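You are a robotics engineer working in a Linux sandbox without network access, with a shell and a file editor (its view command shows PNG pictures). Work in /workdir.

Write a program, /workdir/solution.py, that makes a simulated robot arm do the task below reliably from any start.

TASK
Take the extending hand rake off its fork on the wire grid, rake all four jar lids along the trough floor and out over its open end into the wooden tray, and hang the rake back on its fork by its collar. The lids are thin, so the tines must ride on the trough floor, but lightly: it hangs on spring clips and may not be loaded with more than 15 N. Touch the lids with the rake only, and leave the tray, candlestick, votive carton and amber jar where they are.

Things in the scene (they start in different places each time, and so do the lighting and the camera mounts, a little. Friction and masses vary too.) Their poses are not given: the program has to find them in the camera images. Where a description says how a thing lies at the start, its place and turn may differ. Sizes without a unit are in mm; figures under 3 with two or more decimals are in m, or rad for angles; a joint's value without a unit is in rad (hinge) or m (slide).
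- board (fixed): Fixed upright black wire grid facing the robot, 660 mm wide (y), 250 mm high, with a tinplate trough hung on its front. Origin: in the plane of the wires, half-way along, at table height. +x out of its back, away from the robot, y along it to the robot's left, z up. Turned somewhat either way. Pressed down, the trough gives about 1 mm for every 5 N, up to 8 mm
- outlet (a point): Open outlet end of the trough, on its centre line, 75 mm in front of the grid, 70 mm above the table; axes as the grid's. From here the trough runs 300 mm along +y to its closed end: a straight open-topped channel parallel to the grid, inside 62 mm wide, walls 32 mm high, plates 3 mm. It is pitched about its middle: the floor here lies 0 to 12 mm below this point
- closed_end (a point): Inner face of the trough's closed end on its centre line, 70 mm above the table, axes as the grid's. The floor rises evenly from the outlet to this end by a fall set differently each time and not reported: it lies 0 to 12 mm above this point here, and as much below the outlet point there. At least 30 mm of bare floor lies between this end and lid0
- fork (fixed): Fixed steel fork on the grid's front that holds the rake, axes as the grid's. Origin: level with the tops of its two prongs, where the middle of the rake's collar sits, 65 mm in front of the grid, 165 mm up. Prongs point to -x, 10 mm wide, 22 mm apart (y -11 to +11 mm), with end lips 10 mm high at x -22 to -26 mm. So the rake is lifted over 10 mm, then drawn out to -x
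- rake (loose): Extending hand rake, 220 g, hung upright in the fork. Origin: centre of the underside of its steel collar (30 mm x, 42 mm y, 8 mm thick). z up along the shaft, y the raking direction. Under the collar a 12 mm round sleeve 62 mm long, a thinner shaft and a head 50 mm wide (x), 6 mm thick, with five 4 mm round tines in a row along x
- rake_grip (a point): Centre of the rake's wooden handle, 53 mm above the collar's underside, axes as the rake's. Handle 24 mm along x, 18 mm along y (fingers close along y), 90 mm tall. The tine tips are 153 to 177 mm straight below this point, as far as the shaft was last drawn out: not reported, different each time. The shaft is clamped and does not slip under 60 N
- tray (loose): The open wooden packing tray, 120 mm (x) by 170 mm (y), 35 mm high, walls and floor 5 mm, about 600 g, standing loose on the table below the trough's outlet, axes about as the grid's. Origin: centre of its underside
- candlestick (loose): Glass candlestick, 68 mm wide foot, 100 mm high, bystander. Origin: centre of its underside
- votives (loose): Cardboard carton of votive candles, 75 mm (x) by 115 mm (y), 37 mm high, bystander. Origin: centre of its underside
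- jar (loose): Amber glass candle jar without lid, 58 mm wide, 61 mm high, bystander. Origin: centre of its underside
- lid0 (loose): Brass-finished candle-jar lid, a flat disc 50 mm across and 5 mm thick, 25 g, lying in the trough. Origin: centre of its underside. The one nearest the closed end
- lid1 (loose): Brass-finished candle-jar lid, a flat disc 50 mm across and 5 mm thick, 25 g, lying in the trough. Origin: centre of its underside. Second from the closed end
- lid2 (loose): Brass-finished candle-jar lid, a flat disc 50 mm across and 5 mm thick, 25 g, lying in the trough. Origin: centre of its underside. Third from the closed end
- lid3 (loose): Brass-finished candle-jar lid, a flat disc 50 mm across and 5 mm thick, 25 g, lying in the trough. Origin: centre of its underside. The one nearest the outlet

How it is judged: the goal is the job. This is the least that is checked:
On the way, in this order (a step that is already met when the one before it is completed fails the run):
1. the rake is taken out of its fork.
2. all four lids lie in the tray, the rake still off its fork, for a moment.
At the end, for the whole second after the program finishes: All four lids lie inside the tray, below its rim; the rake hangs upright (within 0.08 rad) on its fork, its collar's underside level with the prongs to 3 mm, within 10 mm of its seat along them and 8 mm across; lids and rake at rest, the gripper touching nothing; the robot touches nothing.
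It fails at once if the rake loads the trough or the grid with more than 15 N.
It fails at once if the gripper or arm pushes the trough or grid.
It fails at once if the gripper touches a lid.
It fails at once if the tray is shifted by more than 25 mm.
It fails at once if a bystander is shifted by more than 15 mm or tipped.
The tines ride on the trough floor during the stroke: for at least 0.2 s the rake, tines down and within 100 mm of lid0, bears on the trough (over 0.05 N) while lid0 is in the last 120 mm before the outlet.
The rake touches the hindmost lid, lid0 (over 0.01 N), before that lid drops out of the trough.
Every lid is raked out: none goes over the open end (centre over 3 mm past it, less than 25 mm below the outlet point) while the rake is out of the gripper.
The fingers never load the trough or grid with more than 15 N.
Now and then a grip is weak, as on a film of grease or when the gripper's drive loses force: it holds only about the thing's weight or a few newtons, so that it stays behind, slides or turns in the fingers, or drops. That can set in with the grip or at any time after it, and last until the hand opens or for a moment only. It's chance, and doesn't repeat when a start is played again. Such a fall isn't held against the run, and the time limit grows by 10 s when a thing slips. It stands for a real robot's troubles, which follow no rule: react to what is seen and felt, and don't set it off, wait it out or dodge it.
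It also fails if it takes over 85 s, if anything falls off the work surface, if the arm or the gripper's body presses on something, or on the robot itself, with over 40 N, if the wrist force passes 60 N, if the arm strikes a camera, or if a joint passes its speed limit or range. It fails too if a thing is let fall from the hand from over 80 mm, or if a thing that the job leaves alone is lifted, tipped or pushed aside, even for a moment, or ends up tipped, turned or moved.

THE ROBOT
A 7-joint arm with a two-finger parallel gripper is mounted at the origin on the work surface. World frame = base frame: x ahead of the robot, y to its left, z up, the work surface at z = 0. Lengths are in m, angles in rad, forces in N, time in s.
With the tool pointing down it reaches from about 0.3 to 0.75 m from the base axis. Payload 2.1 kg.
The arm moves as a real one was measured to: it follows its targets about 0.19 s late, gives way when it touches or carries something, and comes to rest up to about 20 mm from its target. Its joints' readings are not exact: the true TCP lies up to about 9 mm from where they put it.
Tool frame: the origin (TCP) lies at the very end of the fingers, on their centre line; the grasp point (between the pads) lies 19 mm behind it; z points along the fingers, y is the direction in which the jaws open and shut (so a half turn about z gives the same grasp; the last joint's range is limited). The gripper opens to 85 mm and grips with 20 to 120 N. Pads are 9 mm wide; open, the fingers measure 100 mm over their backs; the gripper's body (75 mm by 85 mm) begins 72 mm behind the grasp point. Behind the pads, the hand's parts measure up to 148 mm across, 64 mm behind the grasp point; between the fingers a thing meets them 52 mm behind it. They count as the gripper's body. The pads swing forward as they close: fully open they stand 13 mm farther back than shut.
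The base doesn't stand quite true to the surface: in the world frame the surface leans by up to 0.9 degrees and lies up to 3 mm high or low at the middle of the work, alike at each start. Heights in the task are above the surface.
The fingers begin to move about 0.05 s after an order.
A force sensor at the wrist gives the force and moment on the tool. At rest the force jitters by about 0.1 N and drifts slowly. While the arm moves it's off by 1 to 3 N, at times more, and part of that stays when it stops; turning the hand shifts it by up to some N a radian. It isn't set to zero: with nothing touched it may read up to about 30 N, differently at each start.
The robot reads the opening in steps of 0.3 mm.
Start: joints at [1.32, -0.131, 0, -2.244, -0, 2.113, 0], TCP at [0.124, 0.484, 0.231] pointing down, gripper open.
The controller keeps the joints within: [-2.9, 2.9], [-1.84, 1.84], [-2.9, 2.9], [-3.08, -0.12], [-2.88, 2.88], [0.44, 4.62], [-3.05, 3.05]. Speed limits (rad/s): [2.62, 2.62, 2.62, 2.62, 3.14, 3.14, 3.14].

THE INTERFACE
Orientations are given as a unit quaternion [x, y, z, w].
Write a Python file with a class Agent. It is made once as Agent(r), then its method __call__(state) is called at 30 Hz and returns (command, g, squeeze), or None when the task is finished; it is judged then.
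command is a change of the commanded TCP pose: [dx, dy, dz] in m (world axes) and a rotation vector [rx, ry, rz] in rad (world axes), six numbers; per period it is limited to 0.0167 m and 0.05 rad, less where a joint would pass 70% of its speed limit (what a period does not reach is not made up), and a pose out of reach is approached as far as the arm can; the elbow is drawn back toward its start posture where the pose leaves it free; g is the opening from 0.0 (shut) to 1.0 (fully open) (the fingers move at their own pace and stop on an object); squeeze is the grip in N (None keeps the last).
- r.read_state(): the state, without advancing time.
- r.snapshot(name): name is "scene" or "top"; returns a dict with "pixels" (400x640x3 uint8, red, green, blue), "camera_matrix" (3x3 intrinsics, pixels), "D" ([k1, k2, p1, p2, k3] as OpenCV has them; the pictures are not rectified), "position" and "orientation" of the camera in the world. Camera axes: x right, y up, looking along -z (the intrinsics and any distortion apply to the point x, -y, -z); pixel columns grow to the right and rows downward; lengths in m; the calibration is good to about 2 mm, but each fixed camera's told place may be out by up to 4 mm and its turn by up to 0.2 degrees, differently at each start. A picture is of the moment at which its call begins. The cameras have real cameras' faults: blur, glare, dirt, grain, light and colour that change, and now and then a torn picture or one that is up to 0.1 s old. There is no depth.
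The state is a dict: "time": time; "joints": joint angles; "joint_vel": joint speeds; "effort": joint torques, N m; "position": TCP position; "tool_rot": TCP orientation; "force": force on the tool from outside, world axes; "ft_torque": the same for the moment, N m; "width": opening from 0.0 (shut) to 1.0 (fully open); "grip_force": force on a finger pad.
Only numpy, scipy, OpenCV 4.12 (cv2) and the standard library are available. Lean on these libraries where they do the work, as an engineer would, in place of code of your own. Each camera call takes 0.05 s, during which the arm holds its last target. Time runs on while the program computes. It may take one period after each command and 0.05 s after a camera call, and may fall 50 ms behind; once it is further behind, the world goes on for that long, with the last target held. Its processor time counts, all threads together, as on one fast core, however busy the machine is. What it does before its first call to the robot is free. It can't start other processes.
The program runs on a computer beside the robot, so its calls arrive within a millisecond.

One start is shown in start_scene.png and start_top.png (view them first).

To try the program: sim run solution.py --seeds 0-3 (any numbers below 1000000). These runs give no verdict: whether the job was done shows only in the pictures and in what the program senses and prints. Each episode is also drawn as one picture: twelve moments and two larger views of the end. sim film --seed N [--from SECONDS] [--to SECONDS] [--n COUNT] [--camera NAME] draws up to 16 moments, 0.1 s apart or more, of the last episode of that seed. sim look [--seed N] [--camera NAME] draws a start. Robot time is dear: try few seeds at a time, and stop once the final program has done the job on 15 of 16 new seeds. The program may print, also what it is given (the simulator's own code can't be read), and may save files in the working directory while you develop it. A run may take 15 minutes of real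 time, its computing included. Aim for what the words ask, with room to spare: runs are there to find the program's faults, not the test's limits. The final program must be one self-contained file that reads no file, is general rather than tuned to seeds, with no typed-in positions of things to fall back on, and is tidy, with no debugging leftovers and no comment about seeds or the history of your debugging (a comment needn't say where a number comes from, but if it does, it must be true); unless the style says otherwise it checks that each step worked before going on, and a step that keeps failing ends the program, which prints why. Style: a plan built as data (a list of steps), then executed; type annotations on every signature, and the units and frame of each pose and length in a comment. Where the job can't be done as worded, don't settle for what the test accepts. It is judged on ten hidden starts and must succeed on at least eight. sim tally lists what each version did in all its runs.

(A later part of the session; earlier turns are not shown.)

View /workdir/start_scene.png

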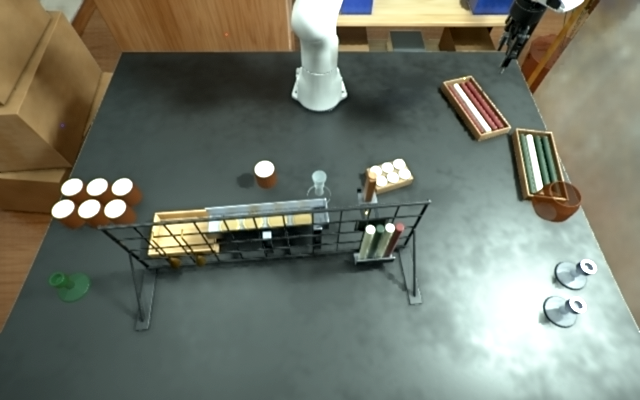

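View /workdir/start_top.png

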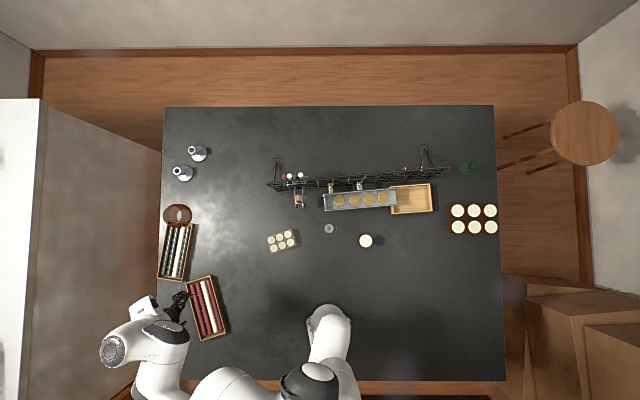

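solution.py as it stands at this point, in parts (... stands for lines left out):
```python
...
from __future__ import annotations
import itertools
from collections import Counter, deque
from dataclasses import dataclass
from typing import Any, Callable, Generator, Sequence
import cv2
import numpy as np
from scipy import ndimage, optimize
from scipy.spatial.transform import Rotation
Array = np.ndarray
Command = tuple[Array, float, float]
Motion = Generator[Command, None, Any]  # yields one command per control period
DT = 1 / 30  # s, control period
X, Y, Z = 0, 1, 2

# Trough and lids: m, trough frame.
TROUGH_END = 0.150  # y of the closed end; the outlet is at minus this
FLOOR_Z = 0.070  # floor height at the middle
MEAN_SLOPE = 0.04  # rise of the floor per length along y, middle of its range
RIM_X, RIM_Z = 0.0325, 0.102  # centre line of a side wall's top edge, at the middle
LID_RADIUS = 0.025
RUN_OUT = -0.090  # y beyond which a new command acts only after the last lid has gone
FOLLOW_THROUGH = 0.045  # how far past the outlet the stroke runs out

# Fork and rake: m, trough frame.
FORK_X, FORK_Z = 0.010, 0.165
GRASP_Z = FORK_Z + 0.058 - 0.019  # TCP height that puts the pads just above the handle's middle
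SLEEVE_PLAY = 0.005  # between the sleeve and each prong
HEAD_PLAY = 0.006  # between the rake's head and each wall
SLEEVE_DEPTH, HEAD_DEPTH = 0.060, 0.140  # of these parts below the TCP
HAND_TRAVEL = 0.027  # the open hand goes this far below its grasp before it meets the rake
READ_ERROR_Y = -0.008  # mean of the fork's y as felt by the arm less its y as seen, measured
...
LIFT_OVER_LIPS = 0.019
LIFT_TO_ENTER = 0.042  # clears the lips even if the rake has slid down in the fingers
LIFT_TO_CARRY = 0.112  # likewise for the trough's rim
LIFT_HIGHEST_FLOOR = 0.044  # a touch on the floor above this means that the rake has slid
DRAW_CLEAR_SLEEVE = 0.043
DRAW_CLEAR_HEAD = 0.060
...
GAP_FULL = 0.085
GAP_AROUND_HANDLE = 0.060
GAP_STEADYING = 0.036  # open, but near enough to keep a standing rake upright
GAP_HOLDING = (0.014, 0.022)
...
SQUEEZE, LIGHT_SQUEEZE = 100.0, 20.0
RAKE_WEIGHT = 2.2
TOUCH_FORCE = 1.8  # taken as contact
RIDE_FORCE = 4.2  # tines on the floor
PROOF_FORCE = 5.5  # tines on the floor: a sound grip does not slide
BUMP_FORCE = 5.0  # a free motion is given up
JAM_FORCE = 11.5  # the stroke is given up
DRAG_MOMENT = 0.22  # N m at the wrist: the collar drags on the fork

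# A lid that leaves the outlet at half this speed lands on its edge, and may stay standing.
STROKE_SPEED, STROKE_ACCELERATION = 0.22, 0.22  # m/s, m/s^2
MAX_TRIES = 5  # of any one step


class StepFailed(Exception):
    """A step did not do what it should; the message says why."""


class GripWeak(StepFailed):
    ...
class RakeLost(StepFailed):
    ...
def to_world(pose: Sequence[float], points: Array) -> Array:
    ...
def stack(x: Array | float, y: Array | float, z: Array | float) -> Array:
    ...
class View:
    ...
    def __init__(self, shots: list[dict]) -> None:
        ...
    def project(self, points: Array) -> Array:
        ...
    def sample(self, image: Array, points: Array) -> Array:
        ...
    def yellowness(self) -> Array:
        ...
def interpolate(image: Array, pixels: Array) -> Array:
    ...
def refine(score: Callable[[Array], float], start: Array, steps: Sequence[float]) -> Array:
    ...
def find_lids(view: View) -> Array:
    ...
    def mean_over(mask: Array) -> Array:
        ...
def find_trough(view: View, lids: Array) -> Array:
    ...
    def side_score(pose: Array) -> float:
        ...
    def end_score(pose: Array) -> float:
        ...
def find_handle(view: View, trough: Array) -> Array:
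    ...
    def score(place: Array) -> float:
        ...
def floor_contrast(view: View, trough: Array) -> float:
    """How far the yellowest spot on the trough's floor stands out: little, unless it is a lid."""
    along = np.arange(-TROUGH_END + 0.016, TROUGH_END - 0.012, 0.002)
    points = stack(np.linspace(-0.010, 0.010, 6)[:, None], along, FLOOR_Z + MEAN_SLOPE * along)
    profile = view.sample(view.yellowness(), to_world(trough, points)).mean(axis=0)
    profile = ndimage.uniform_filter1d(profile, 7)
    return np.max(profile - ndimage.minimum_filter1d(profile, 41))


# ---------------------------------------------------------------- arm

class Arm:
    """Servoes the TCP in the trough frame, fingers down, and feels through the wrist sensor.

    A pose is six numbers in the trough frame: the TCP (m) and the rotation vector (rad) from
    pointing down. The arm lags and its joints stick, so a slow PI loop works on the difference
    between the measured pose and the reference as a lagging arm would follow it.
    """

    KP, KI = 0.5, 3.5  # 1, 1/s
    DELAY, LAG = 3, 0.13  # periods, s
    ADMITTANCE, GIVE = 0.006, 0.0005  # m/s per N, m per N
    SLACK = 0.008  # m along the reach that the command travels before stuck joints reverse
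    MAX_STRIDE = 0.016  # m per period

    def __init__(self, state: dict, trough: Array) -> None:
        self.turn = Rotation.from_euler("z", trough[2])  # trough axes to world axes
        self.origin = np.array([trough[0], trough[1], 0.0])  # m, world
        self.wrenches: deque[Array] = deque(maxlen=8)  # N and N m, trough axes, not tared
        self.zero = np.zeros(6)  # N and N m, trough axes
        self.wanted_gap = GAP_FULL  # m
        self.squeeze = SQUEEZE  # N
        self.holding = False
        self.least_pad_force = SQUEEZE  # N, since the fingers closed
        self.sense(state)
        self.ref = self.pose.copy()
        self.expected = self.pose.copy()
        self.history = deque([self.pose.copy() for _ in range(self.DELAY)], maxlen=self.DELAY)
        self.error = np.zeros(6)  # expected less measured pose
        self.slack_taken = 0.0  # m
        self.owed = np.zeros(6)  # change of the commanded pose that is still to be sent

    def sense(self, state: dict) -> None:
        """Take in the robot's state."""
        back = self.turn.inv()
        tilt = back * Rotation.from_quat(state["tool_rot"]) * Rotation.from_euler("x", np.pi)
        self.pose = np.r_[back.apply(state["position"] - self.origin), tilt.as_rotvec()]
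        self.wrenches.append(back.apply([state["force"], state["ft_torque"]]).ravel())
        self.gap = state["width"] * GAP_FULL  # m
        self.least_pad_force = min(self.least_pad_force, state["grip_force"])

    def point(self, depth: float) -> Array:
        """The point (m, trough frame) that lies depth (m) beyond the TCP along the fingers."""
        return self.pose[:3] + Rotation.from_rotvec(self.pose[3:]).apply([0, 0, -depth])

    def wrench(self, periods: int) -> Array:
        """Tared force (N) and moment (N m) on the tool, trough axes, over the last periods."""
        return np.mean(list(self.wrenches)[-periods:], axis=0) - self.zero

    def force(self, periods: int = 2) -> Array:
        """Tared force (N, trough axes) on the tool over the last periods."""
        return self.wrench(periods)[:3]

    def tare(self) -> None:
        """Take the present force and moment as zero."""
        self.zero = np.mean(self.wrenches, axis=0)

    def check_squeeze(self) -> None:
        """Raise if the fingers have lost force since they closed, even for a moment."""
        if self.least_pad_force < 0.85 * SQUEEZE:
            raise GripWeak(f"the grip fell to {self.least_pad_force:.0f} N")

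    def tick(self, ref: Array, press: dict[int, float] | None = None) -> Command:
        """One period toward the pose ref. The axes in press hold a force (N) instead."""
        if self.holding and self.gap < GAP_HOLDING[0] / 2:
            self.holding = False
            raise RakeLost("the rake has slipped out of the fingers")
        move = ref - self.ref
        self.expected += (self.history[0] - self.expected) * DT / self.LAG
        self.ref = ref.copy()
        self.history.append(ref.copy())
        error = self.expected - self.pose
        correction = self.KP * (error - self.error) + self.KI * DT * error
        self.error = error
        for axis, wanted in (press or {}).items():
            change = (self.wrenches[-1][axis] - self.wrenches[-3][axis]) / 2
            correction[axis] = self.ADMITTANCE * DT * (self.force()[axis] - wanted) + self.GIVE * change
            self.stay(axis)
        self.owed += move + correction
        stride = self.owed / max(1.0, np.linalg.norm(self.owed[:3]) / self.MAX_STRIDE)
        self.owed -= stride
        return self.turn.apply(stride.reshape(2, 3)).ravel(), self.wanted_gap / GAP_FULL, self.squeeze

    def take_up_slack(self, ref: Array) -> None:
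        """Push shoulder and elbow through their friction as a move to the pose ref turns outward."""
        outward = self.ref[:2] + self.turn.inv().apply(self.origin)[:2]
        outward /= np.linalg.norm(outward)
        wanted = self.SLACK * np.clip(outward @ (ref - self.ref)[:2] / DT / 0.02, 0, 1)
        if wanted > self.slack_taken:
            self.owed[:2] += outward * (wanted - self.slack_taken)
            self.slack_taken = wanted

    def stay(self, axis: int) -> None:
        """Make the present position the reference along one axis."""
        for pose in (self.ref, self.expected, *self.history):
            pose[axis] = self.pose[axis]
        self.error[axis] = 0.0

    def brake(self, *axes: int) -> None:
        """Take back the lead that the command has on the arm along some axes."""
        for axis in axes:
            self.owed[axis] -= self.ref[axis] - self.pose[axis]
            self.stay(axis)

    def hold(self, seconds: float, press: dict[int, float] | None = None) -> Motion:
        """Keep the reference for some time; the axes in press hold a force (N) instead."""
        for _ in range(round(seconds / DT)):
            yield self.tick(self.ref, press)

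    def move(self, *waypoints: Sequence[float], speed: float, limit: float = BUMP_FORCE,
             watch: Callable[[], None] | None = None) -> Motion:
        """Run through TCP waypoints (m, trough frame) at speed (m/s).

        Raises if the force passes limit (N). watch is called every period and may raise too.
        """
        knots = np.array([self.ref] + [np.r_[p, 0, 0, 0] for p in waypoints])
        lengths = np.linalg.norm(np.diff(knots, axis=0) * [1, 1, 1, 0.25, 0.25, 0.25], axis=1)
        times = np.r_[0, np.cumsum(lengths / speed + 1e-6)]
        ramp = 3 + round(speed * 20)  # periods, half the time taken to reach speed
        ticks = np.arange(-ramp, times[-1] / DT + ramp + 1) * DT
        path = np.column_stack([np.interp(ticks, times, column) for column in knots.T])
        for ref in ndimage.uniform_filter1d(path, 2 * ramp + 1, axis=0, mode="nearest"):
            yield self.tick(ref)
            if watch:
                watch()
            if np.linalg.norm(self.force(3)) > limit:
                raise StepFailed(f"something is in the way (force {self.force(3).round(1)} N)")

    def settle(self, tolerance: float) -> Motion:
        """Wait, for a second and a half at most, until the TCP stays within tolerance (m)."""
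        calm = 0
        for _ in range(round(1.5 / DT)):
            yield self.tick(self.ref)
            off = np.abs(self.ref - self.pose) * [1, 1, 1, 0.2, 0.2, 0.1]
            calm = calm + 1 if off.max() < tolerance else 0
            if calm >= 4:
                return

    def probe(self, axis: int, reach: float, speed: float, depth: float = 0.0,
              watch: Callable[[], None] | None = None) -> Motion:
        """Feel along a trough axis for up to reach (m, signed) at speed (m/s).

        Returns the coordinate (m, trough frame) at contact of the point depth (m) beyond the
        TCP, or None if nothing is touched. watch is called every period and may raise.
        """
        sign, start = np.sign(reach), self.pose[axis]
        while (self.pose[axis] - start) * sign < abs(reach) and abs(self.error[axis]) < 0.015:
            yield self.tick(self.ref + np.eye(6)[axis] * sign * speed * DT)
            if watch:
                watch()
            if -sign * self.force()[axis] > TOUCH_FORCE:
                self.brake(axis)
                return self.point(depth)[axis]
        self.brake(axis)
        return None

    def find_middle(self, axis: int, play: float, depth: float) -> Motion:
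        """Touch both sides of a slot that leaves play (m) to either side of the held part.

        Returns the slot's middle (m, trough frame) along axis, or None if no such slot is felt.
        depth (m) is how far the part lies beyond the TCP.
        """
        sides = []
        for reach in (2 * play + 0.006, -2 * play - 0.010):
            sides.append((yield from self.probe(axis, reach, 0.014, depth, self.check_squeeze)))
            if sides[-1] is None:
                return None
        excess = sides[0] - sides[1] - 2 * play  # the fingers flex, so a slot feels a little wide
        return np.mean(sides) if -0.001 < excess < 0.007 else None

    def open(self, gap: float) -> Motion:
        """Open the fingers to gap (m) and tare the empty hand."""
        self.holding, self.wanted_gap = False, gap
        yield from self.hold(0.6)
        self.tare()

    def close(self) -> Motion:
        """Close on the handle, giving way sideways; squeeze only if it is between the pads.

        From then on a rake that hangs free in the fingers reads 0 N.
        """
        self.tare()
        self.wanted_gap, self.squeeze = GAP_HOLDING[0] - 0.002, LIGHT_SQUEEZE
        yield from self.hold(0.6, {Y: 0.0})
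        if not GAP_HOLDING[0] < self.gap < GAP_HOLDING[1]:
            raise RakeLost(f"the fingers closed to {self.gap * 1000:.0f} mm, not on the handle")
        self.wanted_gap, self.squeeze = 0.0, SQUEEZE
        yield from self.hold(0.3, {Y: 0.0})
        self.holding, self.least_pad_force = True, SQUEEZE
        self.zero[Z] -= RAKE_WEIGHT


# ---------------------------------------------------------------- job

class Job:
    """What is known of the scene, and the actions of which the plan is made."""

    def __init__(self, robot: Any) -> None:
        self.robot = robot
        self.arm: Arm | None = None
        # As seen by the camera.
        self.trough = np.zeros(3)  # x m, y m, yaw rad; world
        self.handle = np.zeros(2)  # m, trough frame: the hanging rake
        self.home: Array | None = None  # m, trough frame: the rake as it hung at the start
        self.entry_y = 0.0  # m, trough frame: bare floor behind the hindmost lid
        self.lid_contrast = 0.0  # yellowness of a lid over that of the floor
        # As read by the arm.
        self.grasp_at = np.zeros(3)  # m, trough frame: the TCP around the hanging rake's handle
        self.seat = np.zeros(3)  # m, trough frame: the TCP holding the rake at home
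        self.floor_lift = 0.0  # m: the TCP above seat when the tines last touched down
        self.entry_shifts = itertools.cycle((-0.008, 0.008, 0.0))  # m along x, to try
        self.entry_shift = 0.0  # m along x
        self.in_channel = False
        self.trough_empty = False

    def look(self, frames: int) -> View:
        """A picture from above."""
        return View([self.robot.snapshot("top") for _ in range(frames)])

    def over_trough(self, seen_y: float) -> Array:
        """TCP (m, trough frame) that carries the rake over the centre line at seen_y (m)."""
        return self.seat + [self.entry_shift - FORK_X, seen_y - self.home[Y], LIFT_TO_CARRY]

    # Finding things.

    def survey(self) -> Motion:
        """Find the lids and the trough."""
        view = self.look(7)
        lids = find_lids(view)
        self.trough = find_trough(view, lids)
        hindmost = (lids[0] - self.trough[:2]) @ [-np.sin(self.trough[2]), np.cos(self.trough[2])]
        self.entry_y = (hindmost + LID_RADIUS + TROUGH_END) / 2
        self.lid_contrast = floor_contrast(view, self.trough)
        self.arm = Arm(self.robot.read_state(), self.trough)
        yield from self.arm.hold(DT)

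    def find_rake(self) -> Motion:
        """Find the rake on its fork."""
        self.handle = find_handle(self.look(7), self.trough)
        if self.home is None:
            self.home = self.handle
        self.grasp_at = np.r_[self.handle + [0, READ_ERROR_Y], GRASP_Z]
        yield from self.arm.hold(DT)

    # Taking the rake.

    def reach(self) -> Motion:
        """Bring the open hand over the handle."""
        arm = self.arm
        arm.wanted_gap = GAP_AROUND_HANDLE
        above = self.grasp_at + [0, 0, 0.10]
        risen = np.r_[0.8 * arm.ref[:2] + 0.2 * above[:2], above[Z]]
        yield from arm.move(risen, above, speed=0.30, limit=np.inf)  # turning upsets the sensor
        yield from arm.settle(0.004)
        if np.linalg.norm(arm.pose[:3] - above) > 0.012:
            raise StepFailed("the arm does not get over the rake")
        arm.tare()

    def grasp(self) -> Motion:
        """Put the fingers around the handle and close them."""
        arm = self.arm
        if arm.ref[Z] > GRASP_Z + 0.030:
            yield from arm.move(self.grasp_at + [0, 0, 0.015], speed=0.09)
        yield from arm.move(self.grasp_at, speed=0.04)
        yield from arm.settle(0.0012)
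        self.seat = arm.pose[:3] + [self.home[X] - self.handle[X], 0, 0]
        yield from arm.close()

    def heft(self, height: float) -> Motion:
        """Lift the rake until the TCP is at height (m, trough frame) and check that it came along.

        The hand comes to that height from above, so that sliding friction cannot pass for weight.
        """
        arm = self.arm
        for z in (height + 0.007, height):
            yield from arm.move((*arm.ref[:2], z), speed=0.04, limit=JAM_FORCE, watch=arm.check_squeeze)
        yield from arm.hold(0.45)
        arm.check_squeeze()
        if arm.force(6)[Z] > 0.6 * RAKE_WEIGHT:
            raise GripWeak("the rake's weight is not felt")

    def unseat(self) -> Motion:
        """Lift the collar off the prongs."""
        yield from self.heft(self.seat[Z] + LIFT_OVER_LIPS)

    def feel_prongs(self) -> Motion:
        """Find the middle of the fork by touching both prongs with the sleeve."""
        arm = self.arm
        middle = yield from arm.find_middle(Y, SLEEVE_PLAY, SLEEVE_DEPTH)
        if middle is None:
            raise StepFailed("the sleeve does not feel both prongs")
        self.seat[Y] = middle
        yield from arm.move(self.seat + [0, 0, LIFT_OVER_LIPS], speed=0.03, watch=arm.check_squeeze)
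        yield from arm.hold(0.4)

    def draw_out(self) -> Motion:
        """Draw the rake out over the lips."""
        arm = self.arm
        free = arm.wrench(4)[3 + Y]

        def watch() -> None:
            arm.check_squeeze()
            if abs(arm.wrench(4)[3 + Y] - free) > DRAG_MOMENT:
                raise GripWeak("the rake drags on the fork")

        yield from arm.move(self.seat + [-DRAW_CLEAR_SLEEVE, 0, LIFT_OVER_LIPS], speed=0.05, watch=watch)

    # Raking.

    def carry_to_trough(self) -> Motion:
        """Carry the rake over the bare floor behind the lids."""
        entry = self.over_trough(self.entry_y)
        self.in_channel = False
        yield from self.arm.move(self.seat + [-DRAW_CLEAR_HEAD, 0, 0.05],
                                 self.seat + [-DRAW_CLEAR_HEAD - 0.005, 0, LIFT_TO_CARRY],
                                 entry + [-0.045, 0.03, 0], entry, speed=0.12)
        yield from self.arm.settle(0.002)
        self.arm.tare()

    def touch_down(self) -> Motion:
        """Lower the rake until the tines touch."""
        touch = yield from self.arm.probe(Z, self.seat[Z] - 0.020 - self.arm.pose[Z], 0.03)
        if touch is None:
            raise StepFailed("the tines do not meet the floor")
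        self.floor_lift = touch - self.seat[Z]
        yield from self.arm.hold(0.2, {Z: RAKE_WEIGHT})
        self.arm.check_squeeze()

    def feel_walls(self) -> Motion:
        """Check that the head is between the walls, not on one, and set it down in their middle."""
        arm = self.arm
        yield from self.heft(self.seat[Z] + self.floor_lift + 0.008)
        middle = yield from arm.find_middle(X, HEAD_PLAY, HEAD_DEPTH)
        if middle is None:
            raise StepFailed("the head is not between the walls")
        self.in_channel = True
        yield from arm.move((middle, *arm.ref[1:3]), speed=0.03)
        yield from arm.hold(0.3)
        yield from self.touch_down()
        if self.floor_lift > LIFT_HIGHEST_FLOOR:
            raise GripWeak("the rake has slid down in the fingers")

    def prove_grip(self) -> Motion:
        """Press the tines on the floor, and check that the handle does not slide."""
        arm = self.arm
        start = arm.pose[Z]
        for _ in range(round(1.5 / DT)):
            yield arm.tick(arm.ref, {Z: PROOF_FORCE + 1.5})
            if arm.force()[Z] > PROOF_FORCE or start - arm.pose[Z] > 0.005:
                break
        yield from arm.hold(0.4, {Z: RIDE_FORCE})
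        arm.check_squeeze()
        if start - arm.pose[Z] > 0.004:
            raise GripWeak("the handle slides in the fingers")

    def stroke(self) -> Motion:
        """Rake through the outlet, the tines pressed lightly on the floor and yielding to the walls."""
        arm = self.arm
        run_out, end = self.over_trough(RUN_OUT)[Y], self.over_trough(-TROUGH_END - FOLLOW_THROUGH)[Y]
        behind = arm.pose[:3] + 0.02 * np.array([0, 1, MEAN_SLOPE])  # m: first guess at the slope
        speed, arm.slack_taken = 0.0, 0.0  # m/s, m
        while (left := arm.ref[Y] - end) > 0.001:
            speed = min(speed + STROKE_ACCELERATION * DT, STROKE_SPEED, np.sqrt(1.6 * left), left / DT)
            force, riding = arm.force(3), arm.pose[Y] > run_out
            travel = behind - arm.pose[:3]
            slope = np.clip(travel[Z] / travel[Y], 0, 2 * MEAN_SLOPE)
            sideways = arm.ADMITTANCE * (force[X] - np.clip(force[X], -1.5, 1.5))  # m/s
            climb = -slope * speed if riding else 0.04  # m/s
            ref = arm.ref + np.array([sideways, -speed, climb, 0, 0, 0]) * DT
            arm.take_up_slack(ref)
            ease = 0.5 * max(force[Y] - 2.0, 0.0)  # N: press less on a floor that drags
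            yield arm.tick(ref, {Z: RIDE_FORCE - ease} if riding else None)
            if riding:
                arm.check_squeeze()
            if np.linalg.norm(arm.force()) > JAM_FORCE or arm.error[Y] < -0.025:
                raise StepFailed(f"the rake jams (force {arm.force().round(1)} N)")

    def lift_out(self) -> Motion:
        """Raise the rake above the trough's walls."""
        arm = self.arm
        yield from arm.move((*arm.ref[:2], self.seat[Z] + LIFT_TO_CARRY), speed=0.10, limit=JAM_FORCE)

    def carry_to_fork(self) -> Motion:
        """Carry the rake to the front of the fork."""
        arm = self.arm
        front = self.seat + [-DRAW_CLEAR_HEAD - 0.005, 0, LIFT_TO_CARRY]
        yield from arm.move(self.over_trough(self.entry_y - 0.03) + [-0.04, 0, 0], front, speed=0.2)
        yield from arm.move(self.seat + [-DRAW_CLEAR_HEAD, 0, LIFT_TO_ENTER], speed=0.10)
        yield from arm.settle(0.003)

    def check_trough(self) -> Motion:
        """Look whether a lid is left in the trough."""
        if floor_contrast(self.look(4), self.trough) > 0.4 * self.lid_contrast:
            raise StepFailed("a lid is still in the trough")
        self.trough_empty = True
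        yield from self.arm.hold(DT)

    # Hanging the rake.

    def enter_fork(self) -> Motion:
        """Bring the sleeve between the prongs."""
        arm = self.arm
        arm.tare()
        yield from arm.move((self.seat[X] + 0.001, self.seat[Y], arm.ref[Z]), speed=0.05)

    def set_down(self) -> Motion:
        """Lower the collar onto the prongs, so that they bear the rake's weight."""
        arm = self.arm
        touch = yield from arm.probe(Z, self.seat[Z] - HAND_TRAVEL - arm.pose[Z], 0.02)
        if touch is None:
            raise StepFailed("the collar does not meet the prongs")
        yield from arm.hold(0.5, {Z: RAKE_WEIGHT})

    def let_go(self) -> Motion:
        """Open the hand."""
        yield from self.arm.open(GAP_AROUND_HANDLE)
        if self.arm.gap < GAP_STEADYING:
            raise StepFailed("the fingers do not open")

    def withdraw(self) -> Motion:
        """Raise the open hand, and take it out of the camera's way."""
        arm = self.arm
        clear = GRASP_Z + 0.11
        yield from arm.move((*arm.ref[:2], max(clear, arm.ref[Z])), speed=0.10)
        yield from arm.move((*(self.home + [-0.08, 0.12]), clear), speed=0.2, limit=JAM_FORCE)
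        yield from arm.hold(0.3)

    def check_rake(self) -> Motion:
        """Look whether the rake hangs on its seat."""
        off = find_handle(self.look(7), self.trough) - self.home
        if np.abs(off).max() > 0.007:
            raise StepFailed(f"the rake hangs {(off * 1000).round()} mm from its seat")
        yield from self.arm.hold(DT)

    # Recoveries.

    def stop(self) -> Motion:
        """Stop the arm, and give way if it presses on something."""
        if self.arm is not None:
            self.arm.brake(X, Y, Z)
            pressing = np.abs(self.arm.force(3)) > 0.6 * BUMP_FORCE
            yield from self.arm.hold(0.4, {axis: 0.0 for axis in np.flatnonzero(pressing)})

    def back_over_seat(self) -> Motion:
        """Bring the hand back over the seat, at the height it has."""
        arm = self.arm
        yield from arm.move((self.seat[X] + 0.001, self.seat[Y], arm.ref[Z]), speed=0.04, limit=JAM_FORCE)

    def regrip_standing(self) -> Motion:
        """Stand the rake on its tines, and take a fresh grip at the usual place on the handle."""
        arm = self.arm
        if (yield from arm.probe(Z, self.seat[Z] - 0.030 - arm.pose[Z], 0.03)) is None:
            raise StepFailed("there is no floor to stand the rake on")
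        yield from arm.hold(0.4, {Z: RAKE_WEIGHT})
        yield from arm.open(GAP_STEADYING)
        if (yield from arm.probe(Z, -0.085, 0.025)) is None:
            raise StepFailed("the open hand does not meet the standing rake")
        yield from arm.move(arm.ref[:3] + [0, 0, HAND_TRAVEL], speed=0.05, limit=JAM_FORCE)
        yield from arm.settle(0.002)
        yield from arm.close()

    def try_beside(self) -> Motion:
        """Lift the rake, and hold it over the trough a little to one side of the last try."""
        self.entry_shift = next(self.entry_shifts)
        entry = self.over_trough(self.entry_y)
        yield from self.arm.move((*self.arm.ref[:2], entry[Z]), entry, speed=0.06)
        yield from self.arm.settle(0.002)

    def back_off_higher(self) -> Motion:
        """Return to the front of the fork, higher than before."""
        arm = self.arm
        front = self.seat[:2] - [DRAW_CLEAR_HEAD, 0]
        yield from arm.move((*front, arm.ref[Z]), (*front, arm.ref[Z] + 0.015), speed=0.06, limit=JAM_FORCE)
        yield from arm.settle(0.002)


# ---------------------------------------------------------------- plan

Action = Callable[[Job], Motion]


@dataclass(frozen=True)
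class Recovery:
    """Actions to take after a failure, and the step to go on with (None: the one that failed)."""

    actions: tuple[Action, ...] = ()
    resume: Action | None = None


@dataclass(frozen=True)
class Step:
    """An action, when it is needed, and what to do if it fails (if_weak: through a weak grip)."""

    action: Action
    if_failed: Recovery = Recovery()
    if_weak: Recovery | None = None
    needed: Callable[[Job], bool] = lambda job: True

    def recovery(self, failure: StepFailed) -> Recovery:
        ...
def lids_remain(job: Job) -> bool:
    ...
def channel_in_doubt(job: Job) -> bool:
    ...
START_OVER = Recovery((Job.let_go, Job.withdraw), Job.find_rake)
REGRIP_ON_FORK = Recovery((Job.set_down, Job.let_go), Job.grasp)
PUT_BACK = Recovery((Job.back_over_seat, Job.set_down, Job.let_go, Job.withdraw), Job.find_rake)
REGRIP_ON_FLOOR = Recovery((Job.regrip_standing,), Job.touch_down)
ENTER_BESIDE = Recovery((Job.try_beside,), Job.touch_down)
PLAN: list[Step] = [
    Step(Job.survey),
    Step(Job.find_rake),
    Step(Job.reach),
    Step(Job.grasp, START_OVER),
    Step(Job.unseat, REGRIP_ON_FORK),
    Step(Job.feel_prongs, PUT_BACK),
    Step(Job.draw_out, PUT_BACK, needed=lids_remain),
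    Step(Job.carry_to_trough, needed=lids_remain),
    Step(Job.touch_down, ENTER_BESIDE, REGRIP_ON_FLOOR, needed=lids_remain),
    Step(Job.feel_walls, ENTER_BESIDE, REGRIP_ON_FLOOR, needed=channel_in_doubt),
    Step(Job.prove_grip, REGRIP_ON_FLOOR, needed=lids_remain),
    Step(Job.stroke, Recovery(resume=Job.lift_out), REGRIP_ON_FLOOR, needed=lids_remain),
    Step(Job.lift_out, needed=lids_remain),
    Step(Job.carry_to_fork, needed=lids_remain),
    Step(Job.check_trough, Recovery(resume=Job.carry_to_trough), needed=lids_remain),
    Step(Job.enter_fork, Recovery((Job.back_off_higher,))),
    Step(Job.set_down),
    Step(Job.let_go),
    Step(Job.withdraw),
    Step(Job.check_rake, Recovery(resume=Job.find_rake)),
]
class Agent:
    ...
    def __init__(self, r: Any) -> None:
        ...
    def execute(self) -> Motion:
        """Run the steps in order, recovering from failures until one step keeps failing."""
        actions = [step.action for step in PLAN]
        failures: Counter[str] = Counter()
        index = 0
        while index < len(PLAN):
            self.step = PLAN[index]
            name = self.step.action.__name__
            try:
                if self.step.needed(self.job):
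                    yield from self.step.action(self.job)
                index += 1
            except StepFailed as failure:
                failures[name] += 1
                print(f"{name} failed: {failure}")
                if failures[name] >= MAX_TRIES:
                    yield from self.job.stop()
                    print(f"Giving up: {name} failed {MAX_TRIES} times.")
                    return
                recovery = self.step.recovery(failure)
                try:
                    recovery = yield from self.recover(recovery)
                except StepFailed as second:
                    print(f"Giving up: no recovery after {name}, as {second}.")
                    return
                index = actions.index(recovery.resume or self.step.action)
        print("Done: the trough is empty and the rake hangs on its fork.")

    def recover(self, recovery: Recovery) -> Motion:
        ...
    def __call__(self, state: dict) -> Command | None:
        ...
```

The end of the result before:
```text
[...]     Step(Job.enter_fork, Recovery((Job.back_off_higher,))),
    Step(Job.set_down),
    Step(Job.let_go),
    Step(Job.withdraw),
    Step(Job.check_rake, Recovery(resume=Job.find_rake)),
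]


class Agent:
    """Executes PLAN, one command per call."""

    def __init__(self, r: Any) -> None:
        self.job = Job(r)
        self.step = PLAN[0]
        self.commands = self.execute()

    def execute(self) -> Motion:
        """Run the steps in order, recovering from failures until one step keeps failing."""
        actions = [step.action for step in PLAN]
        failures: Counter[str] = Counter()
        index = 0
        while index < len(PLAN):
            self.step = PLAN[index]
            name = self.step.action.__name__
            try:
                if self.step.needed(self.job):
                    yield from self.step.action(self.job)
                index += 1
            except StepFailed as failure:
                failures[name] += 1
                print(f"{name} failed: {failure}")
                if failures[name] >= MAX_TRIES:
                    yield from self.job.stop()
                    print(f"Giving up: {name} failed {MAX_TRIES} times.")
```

```bash
cd /workdir; python3 - <<'E'
s=open('solution.py').read()
def rep(a,b):
    global s
    assert s.count(a)==1,(s.count(a),a); s=s.replace(a,b)
rep("RUN_OUT = -0.090  # y beyond which a new command acts only after the last lid has gone\n","")
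rep("# A lid that leaves the outlet at half this speed lands on its edge, and may stay standing.","# At this speed the lids land flat; at half of it one can land on its edge and stay standing.")
rep("MAX_TRIES = 5","REACTION_TIME = 0.16  # s, until a new command shows in the force\nMAX_TRIES = 5")
rep("        run_out, end = self.over_trough(RUN_OUT)[Y], self.over_trough(-TROUGH_END - FOLLOW_THROUGH)[Y]\n",
"        outlet = self.over_trough(-TROUGH_END)[Y]  # m, trough frame: the TCP with the tines there\n")
rep("arm.ref[Y] - end) > 0.001","arm.ref[Y] - outlet + FOLLOW_THROUGH) > 0.001")
rep("            force, riding = arm.force(3), arm.pose[Y] > run_out\n","            riding = arm.pose[Y] - speed * REACTION_TIME > outlet + LID_RADIUS  # till the last lid tips\n            force = arm.force(3)\n")
rep("""        touch = yield from arm.probe(Z, self.seat[Z] - HAND_TRAVEL - arm.pose[Z], 0.02)
        if touch is None:
""","""        if (yield from arm.probe(Z, self.seat[Z] - HAND_TRAVEL - arm.pose[Z], 0.02)) is None:
""")
rep('"""An action, when it is needed, and what to do if it fails (if_weak: through a weak grip)."""','"""An action, what to do if it fails (if_weak: by a weak grip), and if it is needed (None: always)."""')
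rep("    needed: Callable[[Job], bool] = lambda job: True\n","    needed: Callable[[Job], bool] | None = None\n")
rep("if self.step.needed(self.job):","if self.step.needed is None or self.step.needed(self.job):")
rep("self.ref = self.pose.copy()\n        self.expected = self.pose.copy()\n","self.ref = self.pose.copy()  # pose that is asked for\n        self.expected = self.pose.copy()  # pose of an arm that only lags behind ref\n")
open('solution.py','w').write(s)
E
sim run solution.py --seeds 100-107 | tee f1.log | sed 's/peaks (.*limit)://' | grep -v printed:
cat > mont.py <<'E'
import cv2,numpy as np,re,sys
ims=[]
for s,f in re.findall(r'seed (\d+) drawn, picture: (\S+)',open(sys.argv[1]).read()):
    im=cv2.imread(f); a=im[675:,:600][130:280,170:450]; b=im[675:,600:][170:320,130:560]
    z=cv2.resize(np.hstack([a,b]),None,fx=2.6,fy=2.6,interpolation=cv2.INTER_CUBIC); cv2.putText(z,s,(5,25),0,.9,(0,0,255),2); ims.append(z)
for k in range(0,len(ims),4): cv2.imwrite(f'pics/m{k//4}.png',np.vstack(ims[k:k+4]))
E
python3 mont.py f1.log
```

View /workdir/pics/m0.png

View /workdir/pics/m1.png

```text
seed 100: ran (46.62 s, 0.13 s of it while the program computed)
   {'wrist_N': 4.35, 'joint_speed': 0.36}
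    Done: the trough is empty and the rake hangs on its fork.
seed 101: ran (43.52 s, 0.1 s of it while the program computed)
   {'wrist_N': 5.09, 'joint_speed': 0.31}
    Done: the trough is empty and the rake hangs on its fork.
seed 102: ran (43.95 s)
   {'wrist_N': 3.91, 'joint_speed': 0.32}
    Done: the trough is empty and the rake hangs on its fork.
seed 103: ran (47.38 s, 0.07 s of it while the program computed)
   {'wrist_N': 5.22, 'joint_speed': 0.32}
    unseat failed: the grip fell to 32 N
    Done: the trough is empty and the rake hangs on its fork.
seed 104: ran (45.05 s)
   {'wrist_N': 4.14, 'joint_speed': 0.31}
    Done: the trough is empty and the rake hangs on its fork.
seed 105: ran (44.35 s)
   {'wrist_N': 4.07, 'joint_speed': 0.32}
    Done: the trough is empty and the rake hangs on its fork.
seed 106: ran (45.6 s, 0.05 s of it while the program computed)
   {'wrist_N': 4.41, 'joint_speed': 0.3}
    Done: the trough is empty and the rake hangs on its fork.
seed 107: ran (45.74 s, 0.06 s of it while the program computed)
   {'wrist_N': 3.99, 'joint_speed': 0.31}
    Done: the trough is empty and the rake hangs on its fork.
seed 100 drawn, picture: /workdir/pics/film_68_100.png
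seed 101 drawn, picture: /workdir/pics/film_68_101.png
seed 102 drawn, picture: /workdir/pics/film_68_102.png
seed 103 drawn, picture: /workdir/pics/film_68_103.png
seed 104 drawn, picture: /workdir/pics/film_68_104.png
seed 105 drawn, picture: /workdir/pics/film_68_105.png
seed 106 drawn, picture: /workdir/pics/film_68_106.png
seed 107 drawn, picture: /workdir/pics/film_68_107.png
8 run
```

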